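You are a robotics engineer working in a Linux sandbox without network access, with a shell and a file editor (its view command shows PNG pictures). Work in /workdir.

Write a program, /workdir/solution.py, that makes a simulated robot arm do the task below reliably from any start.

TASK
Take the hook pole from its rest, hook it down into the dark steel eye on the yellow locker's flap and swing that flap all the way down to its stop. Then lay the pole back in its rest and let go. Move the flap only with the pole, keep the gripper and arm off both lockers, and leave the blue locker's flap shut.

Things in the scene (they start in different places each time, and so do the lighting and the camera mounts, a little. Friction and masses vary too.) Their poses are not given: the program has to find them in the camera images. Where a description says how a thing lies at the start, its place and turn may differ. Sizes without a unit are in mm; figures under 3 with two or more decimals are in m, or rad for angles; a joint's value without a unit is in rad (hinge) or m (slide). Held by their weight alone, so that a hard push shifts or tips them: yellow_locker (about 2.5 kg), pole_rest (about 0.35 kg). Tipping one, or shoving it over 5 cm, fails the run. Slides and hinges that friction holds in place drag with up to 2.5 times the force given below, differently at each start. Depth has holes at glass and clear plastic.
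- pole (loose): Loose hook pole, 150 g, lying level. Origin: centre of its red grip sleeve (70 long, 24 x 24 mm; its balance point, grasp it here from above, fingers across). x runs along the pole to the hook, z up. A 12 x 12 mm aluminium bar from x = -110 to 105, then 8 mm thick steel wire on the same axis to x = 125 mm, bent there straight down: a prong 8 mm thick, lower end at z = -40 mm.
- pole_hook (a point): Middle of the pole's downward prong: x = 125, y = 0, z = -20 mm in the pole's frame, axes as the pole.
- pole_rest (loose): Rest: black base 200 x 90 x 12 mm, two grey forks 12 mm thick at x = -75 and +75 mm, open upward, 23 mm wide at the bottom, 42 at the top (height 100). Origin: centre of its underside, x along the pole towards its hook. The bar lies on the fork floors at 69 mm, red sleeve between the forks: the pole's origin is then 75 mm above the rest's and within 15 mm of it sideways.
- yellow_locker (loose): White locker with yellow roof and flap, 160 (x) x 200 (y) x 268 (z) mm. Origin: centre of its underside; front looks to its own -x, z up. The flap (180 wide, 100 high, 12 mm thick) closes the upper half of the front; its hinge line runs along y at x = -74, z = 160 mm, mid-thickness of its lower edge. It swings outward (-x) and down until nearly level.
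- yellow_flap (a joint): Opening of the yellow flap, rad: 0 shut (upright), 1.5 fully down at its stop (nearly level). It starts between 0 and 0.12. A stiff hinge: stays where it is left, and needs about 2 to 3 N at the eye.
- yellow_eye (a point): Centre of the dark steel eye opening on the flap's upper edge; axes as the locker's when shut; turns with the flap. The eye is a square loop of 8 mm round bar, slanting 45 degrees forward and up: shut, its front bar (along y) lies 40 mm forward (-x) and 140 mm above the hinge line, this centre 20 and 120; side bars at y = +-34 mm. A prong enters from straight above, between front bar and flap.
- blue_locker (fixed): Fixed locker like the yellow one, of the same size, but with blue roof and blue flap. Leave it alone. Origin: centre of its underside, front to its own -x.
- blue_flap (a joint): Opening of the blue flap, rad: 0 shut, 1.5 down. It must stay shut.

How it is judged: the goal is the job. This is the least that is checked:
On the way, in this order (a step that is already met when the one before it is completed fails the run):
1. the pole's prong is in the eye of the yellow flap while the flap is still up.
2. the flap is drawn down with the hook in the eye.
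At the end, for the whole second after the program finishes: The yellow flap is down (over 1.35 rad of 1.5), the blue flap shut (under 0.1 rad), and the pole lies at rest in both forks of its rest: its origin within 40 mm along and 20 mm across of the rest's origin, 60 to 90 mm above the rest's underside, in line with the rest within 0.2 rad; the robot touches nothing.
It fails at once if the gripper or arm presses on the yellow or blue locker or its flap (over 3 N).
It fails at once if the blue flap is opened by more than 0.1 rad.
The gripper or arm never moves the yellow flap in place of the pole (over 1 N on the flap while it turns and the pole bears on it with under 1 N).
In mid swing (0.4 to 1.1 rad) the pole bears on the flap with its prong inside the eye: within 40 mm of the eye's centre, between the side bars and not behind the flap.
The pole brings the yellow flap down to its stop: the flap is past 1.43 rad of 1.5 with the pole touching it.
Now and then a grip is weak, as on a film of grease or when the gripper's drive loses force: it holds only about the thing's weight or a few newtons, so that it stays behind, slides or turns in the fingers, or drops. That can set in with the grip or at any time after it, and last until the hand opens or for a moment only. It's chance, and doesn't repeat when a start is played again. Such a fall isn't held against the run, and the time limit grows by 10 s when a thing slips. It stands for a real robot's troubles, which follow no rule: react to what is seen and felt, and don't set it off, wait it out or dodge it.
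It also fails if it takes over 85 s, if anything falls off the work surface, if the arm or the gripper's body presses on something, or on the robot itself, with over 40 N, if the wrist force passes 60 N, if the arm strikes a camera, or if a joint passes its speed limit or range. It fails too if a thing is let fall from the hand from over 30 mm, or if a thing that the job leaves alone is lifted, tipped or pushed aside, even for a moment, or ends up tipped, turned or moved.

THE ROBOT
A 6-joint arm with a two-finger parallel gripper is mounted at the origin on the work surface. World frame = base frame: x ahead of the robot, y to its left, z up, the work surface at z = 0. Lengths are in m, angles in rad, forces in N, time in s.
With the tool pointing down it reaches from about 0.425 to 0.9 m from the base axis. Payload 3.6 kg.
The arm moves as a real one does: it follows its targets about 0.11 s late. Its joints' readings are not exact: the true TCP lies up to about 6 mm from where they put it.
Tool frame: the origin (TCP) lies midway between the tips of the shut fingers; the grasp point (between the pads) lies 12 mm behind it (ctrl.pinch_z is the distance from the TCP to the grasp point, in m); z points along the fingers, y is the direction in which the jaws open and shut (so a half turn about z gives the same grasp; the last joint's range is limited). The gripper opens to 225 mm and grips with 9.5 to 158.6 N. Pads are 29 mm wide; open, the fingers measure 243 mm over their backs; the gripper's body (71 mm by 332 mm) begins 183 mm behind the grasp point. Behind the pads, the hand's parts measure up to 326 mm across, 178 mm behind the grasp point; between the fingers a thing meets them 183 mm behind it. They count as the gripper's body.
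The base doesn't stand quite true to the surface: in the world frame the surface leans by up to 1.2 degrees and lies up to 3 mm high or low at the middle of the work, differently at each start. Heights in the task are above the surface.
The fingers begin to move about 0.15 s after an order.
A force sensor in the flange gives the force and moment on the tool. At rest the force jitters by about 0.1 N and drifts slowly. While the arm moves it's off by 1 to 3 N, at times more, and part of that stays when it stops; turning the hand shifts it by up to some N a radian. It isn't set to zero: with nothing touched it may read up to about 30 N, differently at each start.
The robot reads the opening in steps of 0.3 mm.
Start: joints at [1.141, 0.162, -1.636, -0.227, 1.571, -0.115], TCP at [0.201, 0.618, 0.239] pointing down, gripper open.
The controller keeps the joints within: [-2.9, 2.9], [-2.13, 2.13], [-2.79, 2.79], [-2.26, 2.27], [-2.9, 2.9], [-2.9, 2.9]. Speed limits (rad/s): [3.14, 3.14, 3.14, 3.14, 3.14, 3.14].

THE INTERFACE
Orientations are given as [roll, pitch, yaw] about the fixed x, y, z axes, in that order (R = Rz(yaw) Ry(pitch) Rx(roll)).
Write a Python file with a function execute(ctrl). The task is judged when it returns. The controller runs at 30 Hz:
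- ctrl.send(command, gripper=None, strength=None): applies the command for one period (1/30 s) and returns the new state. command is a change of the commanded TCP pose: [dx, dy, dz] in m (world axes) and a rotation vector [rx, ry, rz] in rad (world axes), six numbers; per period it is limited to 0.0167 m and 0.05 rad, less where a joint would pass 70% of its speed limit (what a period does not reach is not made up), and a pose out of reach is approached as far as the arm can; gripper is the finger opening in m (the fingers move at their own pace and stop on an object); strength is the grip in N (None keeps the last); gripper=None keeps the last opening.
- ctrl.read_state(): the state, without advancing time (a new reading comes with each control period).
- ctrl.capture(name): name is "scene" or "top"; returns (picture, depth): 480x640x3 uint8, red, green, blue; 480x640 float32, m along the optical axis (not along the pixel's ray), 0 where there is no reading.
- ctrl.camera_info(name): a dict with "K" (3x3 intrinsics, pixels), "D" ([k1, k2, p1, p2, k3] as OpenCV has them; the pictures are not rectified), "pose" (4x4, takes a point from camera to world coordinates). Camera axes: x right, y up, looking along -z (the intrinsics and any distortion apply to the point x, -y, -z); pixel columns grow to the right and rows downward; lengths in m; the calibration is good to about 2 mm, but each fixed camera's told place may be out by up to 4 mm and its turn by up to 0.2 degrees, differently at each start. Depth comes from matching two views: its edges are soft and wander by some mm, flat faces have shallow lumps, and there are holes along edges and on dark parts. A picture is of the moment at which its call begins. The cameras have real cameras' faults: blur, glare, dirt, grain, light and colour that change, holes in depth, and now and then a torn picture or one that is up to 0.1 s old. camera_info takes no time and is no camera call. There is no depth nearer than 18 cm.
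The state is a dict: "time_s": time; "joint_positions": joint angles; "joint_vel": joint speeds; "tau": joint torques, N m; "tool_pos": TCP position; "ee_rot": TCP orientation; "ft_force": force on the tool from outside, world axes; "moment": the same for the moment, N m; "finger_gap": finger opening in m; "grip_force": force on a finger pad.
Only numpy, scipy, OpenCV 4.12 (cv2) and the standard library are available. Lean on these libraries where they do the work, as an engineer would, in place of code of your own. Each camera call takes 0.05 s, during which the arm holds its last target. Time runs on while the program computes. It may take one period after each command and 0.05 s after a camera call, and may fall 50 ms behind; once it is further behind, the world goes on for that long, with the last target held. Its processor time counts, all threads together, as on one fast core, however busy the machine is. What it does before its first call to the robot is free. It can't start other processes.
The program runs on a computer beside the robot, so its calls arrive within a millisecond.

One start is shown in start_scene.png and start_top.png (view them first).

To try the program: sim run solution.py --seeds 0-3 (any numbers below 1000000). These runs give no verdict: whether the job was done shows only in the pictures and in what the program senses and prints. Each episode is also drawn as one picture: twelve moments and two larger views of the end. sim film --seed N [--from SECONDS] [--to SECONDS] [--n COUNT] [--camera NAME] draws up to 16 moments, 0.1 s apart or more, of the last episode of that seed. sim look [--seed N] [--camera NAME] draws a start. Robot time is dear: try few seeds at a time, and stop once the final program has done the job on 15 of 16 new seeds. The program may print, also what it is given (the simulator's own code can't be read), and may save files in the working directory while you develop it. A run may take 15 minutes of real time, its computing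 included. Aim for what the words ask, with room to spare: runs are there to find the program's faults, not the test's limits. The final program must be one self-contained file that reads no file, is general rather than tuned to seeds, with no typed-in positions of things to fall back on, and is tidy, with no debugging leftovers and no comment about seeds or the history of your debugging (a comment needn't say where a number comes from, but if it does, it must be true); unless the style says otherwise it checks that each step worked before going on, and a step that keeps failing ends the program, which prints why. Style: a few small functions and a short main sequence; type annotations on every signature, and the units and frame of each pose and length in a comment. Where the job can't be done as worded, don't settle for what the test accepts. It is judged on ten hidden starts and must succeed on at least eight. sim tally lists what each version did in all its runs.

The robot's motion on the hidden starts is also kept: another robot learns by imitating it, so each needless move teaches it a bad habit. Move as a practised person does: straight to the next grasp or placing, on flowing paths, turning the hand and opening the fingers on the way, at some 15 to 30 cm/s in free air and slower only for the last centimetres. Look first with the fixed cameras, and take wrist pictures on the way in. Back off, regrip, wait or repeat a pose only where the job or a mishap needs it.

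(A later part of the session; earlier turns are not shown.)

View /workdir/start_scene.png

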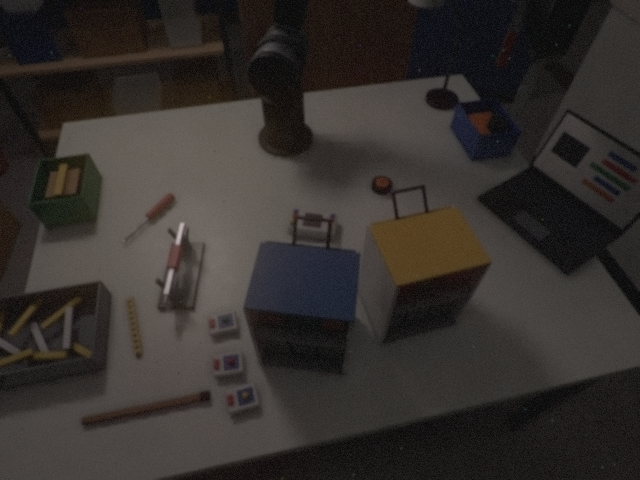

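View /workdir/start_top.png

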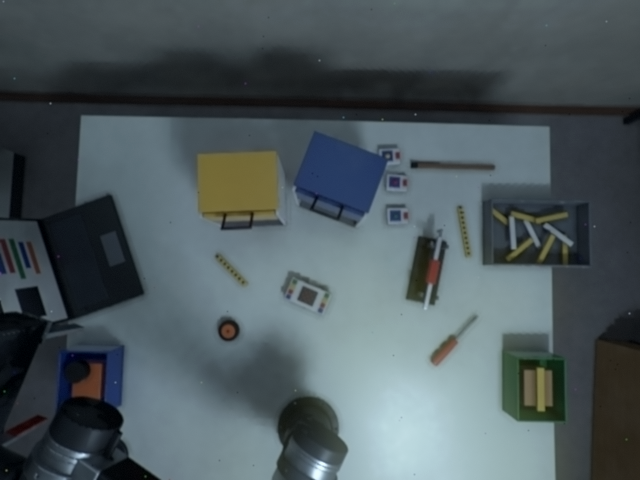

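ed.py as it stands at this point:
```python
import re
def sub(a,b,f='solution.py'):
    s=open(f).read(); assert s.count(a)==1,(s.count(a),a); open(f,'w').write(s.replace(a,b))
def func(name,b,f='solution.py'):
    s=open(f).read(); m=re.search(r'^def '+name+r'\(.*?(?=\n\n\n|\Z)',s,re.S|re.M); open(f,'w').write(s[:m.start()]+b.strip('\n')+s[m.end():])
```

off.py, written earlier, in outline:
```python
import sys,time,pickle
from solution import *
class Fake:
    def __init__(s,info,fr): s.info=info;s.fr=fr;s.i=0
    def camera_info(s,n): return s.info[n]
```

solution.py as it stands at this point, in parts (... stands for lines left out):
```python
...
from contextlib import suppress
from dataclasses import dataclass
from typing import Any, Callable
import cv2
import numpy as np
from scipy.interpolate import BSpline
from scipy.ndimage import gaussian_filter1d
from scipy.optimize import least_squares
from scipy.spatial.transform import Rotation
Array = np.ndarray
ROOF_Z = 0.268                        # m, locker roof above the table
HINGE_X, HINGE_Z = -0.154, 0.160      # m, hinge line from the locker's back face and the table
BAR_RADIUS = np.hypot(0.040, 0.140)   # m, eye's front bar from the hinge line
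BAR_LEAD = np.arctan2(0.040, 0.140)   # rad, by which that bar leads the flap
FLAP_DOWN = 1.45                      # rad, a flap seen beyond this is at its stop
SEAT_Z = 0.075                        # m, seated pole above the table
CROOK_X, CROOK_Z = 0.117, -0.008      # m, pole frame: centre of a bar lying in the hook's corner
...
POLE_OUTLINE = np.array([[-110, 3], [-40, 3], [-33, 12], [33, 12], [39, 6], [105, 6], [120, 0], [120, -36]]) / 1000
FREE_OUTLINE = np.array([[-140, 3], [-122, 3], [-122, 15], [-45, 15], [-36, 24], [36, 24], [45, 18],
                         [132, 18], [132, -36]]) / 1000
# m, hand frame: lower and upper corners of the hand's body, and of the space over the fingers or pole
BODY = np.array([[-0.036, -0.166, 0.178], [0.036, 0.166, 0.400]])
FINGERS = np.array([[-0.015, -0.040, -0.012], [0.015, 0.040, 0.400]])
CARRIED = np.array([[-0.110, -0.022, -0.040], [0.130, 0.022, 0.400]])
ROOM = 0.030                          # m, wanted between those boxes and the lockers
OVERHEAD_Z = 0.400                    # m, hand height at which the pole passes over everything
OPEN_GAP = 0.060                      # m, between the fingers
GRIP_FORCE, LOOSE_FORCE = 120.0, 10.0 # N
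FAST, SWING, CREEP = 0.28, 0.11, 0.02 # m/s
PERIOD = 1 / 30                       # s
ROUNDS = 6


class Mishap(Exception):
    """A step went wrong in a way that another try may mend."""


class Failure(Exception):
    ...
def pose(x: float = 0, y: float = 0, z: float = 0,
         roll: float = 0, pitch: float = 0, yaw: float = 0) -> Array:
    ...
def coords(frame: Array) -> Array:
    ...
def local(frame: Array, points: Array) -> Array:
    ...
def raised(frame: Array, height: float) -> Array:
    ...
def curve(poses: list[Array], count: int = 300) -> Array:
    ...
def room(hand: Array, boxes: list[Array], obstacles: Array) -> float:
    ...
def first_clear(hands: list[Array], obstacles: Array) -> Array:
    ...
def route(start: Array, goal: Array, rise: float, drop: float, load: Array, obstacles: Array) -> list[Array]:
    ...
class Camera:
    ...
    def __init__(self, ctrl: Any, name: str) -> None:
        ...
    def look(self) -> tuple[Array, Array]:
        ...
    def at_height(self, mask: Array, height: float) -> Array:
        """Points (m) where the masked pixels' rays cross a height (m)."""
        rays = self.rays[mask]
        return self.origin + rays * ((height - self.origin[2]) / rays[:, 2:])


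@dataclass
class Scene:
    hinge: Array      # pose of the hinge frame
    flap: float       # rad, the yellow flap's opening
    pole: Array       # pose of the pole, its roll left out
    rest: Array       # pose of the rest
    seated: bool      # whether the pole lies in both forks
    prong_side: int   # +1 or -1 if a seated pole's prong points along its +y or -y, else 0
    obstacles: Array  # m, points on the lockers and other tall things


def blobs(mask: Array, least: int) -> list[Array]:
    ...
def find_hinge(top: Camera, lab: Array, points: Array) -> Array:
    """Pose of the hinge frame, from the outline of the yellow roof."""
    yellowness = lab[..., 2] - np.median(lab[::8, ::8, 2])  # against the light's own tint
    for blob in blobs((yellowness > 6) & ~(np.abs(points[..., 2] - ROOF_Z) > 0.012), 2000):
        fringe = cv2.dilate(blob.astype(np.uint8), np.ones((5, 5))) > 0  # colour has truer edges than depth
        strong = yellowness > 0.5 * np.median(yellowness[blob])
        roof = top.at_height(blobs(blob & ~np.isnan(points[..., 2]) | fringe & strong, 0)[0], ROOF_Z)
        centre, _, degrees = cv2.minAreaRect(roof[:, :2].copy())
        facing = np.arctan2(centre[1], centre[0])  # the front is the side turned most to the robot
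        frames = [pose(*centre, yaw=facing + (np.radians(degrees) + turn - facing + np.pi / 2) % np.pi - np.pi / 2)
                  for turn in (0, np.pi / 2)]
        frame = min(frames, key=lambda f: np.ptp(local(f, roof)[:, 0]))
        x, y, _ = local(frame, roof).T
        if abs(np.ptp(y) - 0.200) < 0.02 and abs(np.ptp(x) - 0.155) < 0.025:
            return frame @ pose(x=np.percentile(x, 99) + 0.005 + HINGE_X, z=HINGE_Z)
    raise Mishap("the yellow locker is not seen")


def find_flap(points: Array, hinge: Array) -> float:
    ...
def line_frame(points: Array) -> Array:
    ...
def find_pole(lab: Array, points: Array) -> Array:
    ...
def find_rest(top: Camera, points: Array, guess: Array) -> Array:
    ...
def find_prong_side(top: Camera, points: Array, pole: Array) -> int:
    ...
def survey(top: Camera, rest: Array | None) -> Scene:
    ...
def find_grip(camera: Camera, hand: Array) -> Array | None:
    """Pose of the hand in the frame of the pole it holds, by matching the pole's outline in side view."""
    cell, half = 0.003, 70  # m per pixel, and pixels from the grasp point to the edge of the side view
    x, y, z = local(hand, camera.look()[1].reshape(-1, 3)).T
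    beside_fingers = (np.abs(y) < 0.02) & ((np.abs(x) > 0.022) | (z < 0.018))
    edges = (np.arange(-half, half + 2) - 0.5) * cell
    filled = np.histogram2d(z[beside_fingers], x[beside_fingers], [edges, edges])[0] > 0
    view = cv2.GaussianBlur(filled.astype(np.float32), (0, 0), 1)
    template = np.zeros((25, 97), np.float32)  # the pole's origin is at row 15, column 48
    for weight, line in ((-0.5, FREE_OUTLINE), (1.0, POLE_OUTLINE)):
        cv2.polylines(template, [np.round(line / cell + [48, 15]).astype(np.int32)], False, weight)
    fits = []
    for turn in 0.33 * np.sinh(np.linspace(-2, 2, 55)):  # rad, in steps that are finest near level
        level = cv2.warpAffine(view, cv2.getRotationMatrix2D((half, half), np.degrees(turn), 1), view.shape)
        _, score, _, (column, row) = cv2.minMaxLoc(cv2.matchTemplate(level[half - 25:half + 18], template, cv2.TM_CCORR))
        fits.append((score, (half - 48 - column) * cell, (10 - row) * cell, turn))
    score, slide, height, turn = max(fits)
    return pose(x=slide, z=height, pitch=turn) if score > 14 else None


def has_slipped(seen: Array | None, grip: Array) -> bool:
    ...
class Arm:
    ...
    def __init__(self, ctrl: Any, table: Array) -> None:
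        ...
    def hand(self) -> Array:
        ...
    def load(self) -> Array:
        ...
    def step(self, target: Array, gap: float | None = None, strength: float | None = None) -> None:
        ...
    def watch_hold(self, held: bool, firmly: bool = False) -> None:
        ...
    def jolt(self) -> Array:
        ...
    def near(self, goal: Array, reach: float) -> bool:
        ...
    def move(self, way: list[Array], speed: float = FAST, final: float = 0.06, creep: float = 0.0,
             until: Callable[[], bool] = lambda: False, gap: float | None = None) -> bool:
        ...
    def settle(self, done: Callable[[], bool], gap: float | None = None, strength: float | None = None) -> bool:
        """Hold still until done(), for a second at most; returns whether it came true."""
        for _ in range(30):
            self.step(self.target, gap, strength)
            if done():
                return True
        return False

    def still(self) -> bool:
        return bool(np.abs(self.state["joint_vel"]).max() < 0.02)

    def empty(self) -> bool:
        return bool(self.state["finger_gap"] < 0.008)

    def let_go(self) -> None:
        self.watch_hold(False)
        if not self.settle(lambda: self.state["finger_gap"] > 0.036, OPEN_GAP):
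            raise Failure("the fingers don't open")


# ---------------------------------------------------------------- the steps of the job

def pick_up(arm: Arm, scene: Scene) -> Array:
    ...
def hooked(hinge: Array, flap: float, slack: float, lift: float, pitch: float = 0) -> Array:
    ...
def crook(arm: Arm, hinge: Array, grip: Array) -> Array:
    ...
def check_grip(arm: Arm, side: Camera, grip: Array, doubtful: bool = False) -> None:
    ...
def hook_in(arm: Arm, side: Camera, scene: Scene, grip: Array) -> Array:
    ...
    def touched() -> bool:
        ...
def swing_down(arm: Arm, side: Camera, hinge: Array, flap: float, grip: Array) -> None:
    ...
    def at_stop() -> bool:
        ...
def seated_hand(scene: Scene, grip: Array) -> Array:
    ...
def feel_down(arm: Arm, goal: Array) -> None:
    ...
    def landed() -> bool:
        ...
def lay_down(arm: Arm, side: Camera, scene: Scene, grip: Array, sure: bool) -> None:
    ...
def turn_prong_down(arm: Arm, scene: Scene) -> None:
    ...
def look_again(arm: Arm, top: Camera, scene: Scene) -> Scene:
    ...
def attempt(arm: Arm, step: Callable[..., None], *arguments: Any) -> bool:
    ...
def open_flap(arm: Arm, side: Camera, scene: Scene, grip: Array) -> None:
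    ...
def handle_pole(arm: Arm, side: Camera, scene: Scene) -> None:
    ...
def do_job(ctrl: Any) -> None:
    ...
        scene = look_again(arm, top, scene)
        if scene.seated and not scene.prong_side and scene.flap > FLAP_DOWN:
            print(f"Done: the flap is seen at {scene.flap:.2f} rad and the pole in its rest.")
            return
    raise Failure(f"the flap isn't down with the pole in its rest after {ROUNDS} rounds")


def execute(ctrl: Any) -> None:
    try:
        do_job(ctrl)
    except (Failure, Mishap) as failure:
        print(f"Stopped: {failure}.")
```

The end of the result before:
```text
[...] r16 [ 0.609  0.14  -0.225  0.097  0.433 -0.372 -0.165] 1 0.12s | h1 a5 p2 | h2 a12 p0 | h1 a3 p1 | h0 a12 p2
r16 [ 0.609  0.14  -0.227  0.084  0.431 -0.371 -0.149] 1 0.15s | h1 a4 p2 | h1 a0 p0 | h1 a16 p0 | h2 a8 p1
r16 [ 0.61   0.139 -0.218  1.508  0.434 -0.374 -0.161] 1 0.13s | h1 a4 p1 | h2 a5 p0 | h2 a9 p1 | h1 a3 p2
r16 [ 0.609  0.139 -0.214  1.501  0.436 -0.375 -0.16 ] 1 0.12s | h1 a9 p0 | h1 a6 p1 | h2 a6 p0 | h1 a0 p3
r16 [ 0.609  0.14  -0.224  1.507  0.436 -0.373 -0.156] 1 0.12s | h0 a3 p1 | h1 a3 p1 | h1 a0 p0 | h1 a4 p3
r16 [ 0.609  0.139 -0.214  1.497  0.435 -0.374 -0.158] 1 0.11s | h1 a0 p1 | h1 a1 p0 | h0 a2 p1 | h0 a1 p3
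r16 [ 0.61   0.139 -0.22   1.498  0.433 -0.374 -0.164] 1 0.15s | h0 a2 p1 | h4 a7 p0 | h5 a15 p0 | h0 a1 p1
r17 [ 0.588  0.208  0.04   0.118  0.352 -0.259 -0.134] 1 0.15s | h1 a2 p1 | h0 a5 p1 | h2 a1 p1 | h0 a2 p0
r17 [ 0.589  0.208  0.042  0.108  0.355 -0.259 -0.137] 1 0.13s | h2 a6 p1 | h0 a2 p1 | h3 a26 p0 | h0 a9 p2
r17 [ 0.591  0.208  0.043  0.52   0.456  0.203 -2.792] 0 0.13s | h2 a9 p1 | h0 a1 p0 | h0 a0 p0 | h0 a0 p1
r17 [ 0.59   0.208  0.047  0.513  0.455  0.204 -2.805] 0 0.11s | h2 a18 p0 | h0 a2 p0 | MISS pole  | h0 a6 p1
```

```bash
cd /workdir; python3 - <<'E'
from ed import *
sub('+ 0.005 + HINGE_X','+ 0.003 + HINGE_X')
sub('GRIP_FORCE, LOOSE_FORCE = 120.0, 10.0 # N\nFAST, SWING, CREEP = 0.28, 0.11, 0.02 # m/s\n','''GRIP_FORCE = 120.0                    # N, so that the pole doesn't pivot when its end bears on the eye
LOOSE_FORCE = 10.0                    # N, so that it does
FAST = 0.28                           # m/s, in free air
SWING = 0.11                          # m/s, while drawing the flap
CREEP = 0.02                          # m/s, into a contact
''')
sub('ROUNDS = 6','ROUNDS = 6                            # of working and looking, before giving up')
sub('''        _, score, _, (column, row) = cv2.minMaxLoc(cv2.matchTemplate(level[half - 25:half + 18], template, cv2.TM_CCORR))
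''','''        scores = cv2.matchTemplate(level[half - 25:half + 18], template, cv2.TM_CCORR)
        _, score, _, (column, row) = cv2.minMaxLoc(scores)
''')
sub('''    def still(self) -> bool:
''','''    def still(self) -> bool:
        """Whether the joints have come to rest."""
''')
sub('''    def empty(self) -> bool:
''','''    def empty(self) -> bool:
        """Whether the fingers have shut on nothing."""
''')
sub('''    def let_go(self) -> None:
''','''    def let_go(self) -> None:
        """Open the fingers and wait until they are clear of the sleeve."""
''')
sub('''class Scene:
''','''class Scene:
    """What a survey from above has found, in the table frame."""

''')
sub('''def execute(ctrl: Any) -> None:
''','''def execute(ctrl: Any) -> None:
    """Do the job, or print why it had to stop."""
''')
E
awk 'length>120{print FILENAME": "FNR}' solution.py; wc -l solution.py; sim run solution.py --seeds 100-107
```

```text
596 solution.py
seed 100: ran (17.38 s, 0.43 s of it while the program computed)
  peaks (forces smoothed over 0.04 s; joint_speed as a share of its limit): {'wrist_N': 6.78, 'joint_speed': 0.33}
  printed:
    Done: the flap is seen at 1.50 rad and the pole in its rest.
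seed 101: ran (30.79 s, 0.46 s of it while the program computed)
  peaks (forces smoothed over 0.04 s; joint_speed as a share of its limit): {'wrist_N': 9.01, 'joint_speed': 0.3}
  printed:
    Mishap: the hold on the pole gave way.
    Done: the flap is seen at 1.50 rad and the pole in its rest.
seed 102: ran (17.74 s, 0.39 s of it while the program computed)
  peaks (forces smoothed over 0.04 s; joint_speed as a share of its limit): {'wrist_N': 7.59, 'joint_speed': 0.35}
  printed:
    Done: the flap is seen at 1.50 rad and the pole in its rest.
seed 103: ran (28.68 s, 0.53 s of it while the program computed)
  peaks (forces smoothed over 0.04 s; joint_speed as a share of its limit): {'wrist_N': 7.27, 'joint_speed': 0.31}
  printed:
    Mishap: the hold on the pole gave way.
    Done: the flap is seen at 1.51 rad and the pole in its rest.
seed 104: ran (18.1 s, 0.32 s of it while the program computed)
  peaks (forces smoothed over 0.04 s; joint_speed as a share of its limit): {'wrist_N': 7.58, 'joint_speed': 0.33}
  printed:
    Done: the flap is seen at 1.51 rad and the pole in its rest.
seed 105: ran (18.49 s, 0.38 s of it while the program computed)
  peaks (forces smoothed over 0.04 s; joint_speed as a share of its limit): {'wrist_N': 7.46, 'joint_speed': 0.29}
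  printed:
    Done: the flap is seen at 1.52 rad and the pole in its rest.
seed 106: ran (20.28 s, 0.38 s of it while the program computed)
  peaks (forces smoothed over 0.04 s; joint_speed as a share of its limit): {'wrist_N': 6.69, 'joint_speed': 0.29}
  printed:
    Done: the flap is seen at 1.49 rad and the pole in its rest.
seed 107: ran (17.58 s, 0.28 s of it while the program computed)
  peaks (forces smoothed over 0.04 s; joint_speed as a share of its limit): {'wrist_N': 8.9, 'joint_speed': 0.35}
  printed:
    Done: the flap is seen at 1.51 rad and the pole in its rest.
seed 100 drawn, picture: /workdir/pics/film_37_100.png
seed 101 drawn, picture: /workdir/pics/film_37_101.png
seed 102 drawn, picture: /workdir/pics/film_37_102.png
seed 103 drawn, picture: /workdir/pics/film_37_103.png
seed 104 drawn, picture: /workdir/pics/film_37_104.png
seed 105 drawn, picture: /workdir/pics/film_37_105.png
seed 106 drawn, picture: /workdir/pics/film_37_106.png
seed 107 drawn, picture: /workdir/pics/film_37_107.png
8 run
```

View /workdir/pics/film_37_101.png

View /workdir/pics/film_37_103.png

```bash
cd /workdir; sim tally | tail -5; sim film --seed 100 --from 7.5 --to 13 --n 12 --camera top; python3 -c "
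import cv2,numpy as np
T=[cv2.imread(f'pics/film_37_{s}.png')[760:1060,100:520] for s in range(100,108)]
cv2.imwrite('z.png',np.vstack([np.hstack(T[:4]),np.hstack(T[4:])]))"
```

View /workdir/z.png

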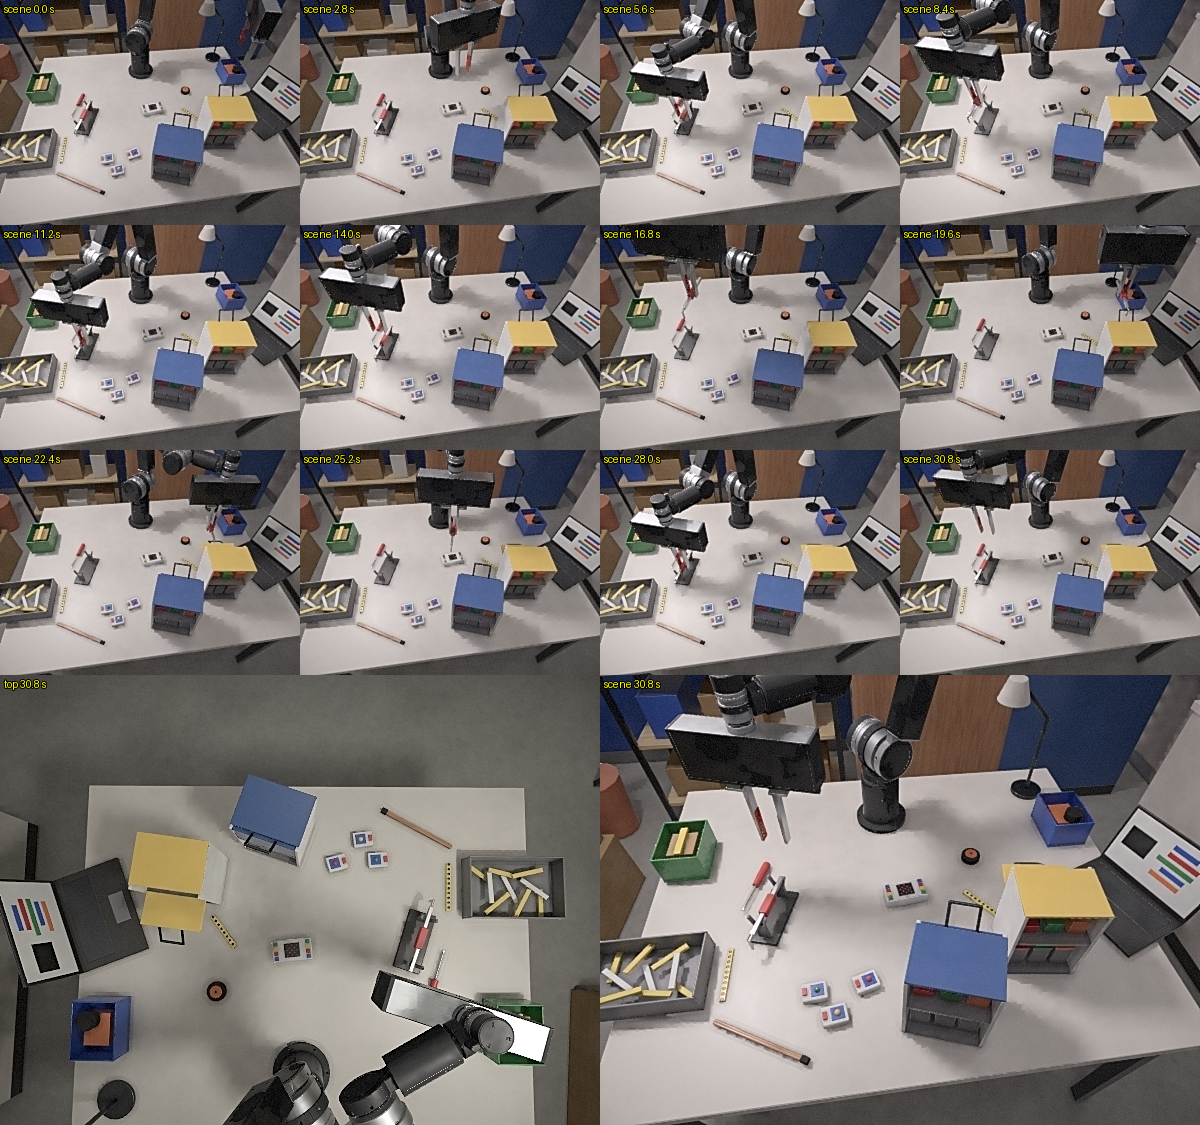

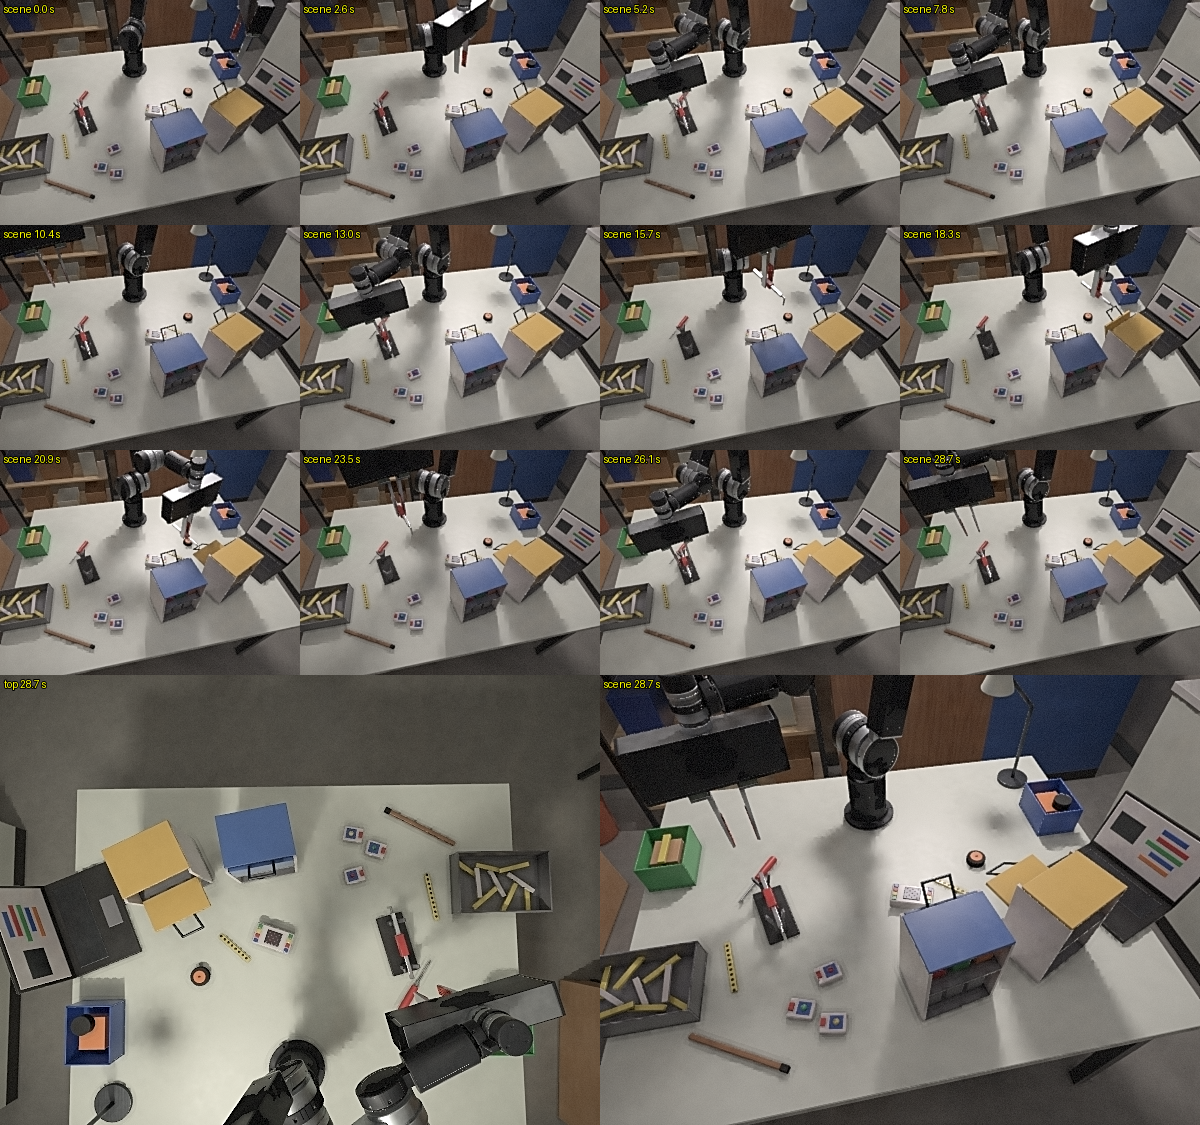

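```text
version 12, dev.py: 1 runs, on seeds 2; peak wrist force 15 N, highest fall 0 mm, largest shift of a thing to be left alone 0 mm
version 13, dev.py: 1 runs, on seeds 10; peak wrist force 7 N, highest fall 69 mm, largest shift of a thing to be left alone 0 mm
version 14, dev.py: 1 runs, on seeds 11; peak wrist force 14 N, highest fall 0 mm, largest shift of a thing to be left alone 0 mm
version 15, dev.py: 1 runs, on seeds 12; peak wrist force 15 N, highest fall 55 mm, largest shift of a thing to be left alone 0 mm
version 16, solution.py as it stands: 8 runs, on seeds 100-107; peak wrist force 9 N, highest fall 0 mm, largest shift of a thing to be left alone 0 mm
picture: /workdir/pics/part_2_100.png
```

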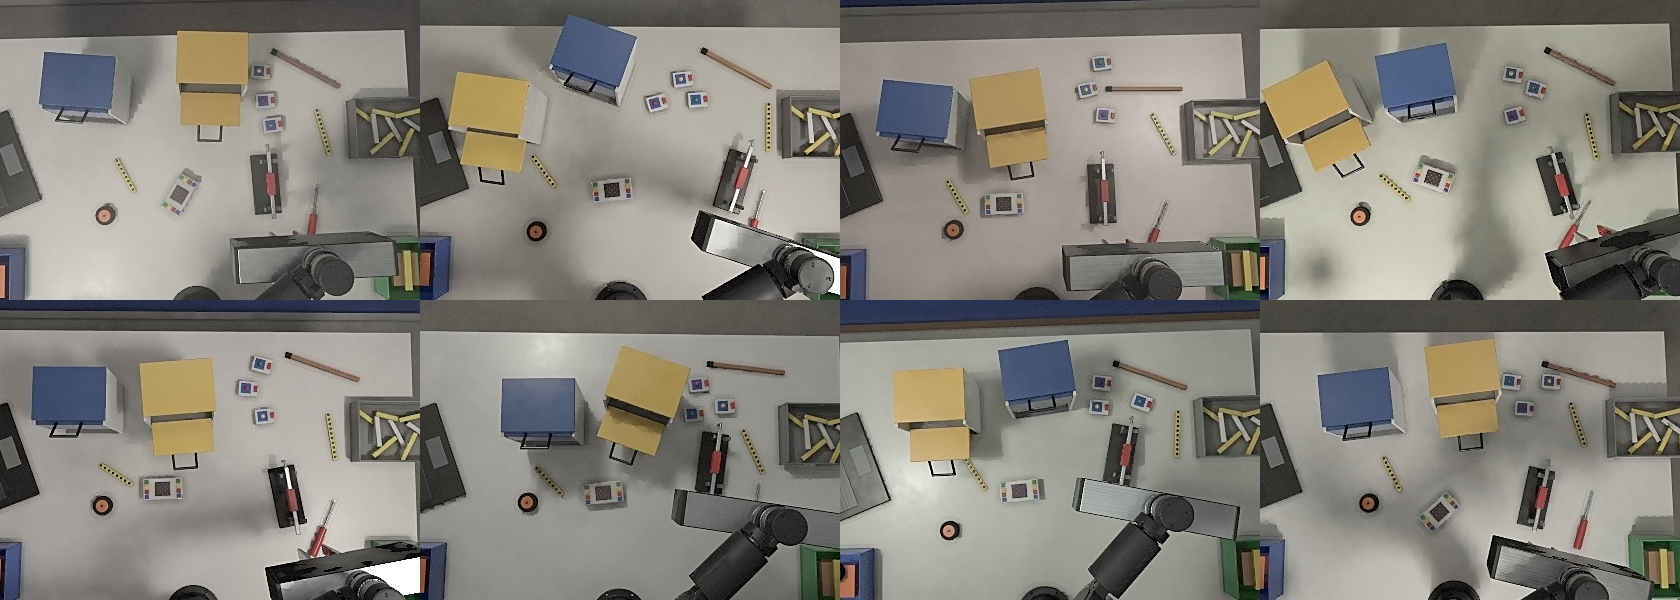

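```bash
cd /workdir; cat > cl.py <<'E'
from off import *
import solution
solution.ROOM=.2
def sets():
    for k in range(10):
        d=pickle.load(open(f'data/{k}.pkl','rb'));yield f'd{k}',{'top':d['top_info']},d['top'][:2]
    for k in(15,16,17):
        d=pickle.load(open(f'runs/{k}.pkl','rb'));yield f'r{k}',d['info'],[c[3] for c in d['caps'] if c[1]=='top'][:2]
for n,info,frs in sets():
    top=Camera(Fake(info,{'top':frs}),'top');s=survey(top,None)
    print(n,[round(float(min(room(hooked(s.hinge,a,.005,0,p)@pose(z=-.005),[BODY,FINGERS],s.obstacles) for a in(1.3,1.4,1.5))),3) for p in(0,.1,.2,.3)])
E
python3 cl.py
```

```text
d0 [0.027, 0.021, 0.027, 0.032]
d1 [0.105, 0.125, 0.141, 0.121]
d2 [0.139, 0.127, 0.116, 0.106]
d3 [0.039, 0.058, 0.08, 0.102]
d4 [0.058, 0.063, 0.072, 0.079]
d5 [0.037, 0.032, 0.036, 0.043]
d6 [0.178, 0.16, 0.142, 0.123]
d7 [0.171, 0.153, 0.135, 0.117]
d8 [0.169, 0.151, 0.133, 0.115]
d9 [0.165, 0.155, 0.137, 0.119]
r15 [0.114, 0.098, 0.082, 0.066]
r16 [0.044, 0.033, 0.03, 0.036]
r17 [0.164, 0.147, 0.129, 0.111]
```

```bash
cd /workdir; sim run solution.py --seeds 108-115 | grep -v drawn; sim tally | tail -1; python3 -c "
import cv2,glob,numpy as np
T=[cv2.imread(glob.glob(f'pics/film_*_{s}.png')[0])[760:1060,80:520] for s in range(108,116)]
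cv2.imwrite('z.png',np.vstack([np.hstack(T[:4]),np.hstack(T[4:])]))"
```

View /workdir/z.png

View /workdir/pics/part_2_100.png

```text
seed 108: ran (23.56 s, 0.28 s of it while the program computed)
  peaks (forces smoothed over 0.04 s; joint_speed as a share of its limit): {'wrist_N': 9.26, 'joint_speed': 0.32}
  printed:
    Mishap: the hold on the pole gave way.
    Done: the flap is seen at 1.52 rad and the pole in its rest.
seed 109: ran (20.71 s, 0.36 s of it while the program computed)
  peaks (forces smoothed over 0.04 s; joint_speed as a share of its limit): {'wrist_N': 7.93, 'joint_speed': 0.31}
  printed:
    Done: the flap is seen at 1.51 rad and the pole in its rest.
seed 110: ran (19.77 s, 0.39 s of it while the program computed)
  peaks (forces smoothed over 0.04 s; joint_speed as a share of its limit): {'wrist_N': 9.28, 'joint_speed': 0.35}
  printed:
    Done: the flap is seen at 1.50 rad and the pole in its rest.
seed 111: ran (18.33 s, 0.15 s of it while the program computed)
  peaks (forces smoothed over 0.04 s; joint_speed as a share of its limit): {'wrist_N': 9.09, 'joint_speed': 0.34}
  printed:
    Done: the flap is seen at 1.52 rad and the pole in its rest.
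seed 112: ran (18.72 s, 0.24 s of it while the program computed)
  peaks (forces smoothed over 0.04 s; joint_speed as a share of its limit): {'wrist_N': 8.19, 'joint_speed': 0.3}
  printed:
    Done: the flap is seen at 1.51 rad and the pole in its rest.
seed 113: ran (17.9 s, 0.25 s of it while the program computed)
  peaks (forces smoothed over 0.04 s; joint_speed as a share of its limit): {'wrist_N': 7.75, 'joint_speed': 0.32}
  printed:
    Done: the flap is seen at 1.51 rad and the pole in its rest.
seed 114: ran (20.45 s, 0.32 s of it while the program computed)
  peaks (forces smoothed over 0.04 s; joint_speed as a share of its limit): {'wrist_N': 11.21, 'joint_speed': 0.3}
  printed:
    Done: the flap is seen at 1.51 rad and the pole in its rest.
seed 115: ran (19.89 s, 0.33 s of it while the program computed)
  peaks (forces smoothed over 0.04 s; joint_speed as a share of its limit): {'wrist_N': 7.41, 'joint_speed': 0.31}
  printed:
    Done: the flap is seen at 1.51 rad and the pole in its rest.
8 run
version 16, solution.py as it stands: 16 runs, on seeds 100-115; peak wrist force 11 N, highest fall 0 mm, largest shift of a thing to be left alone 0 mm
```

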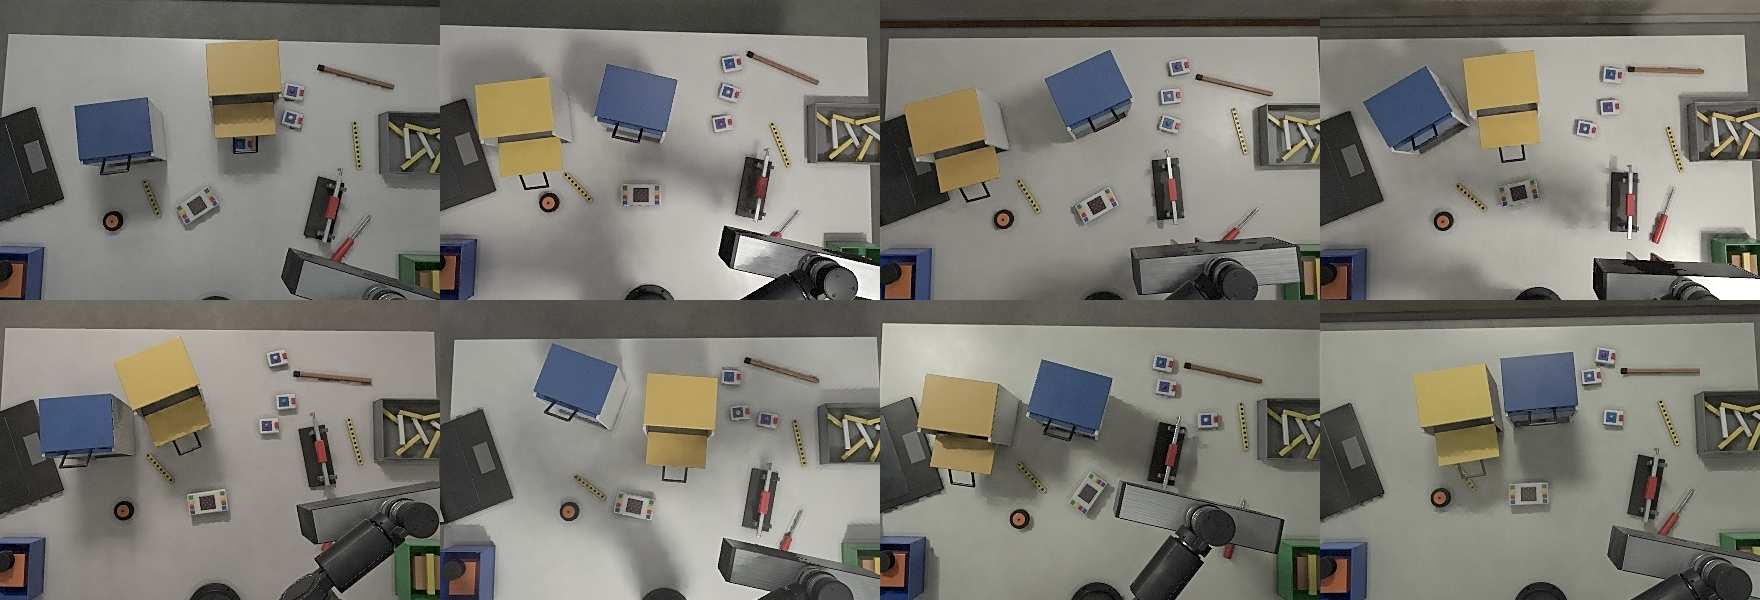

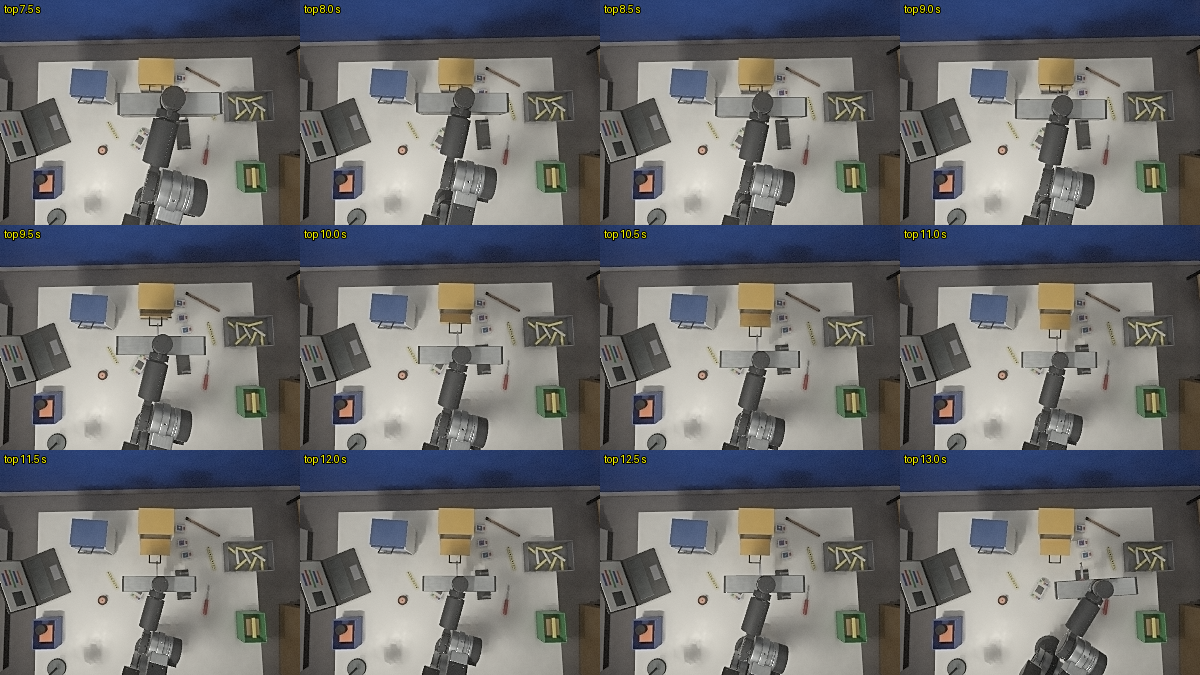

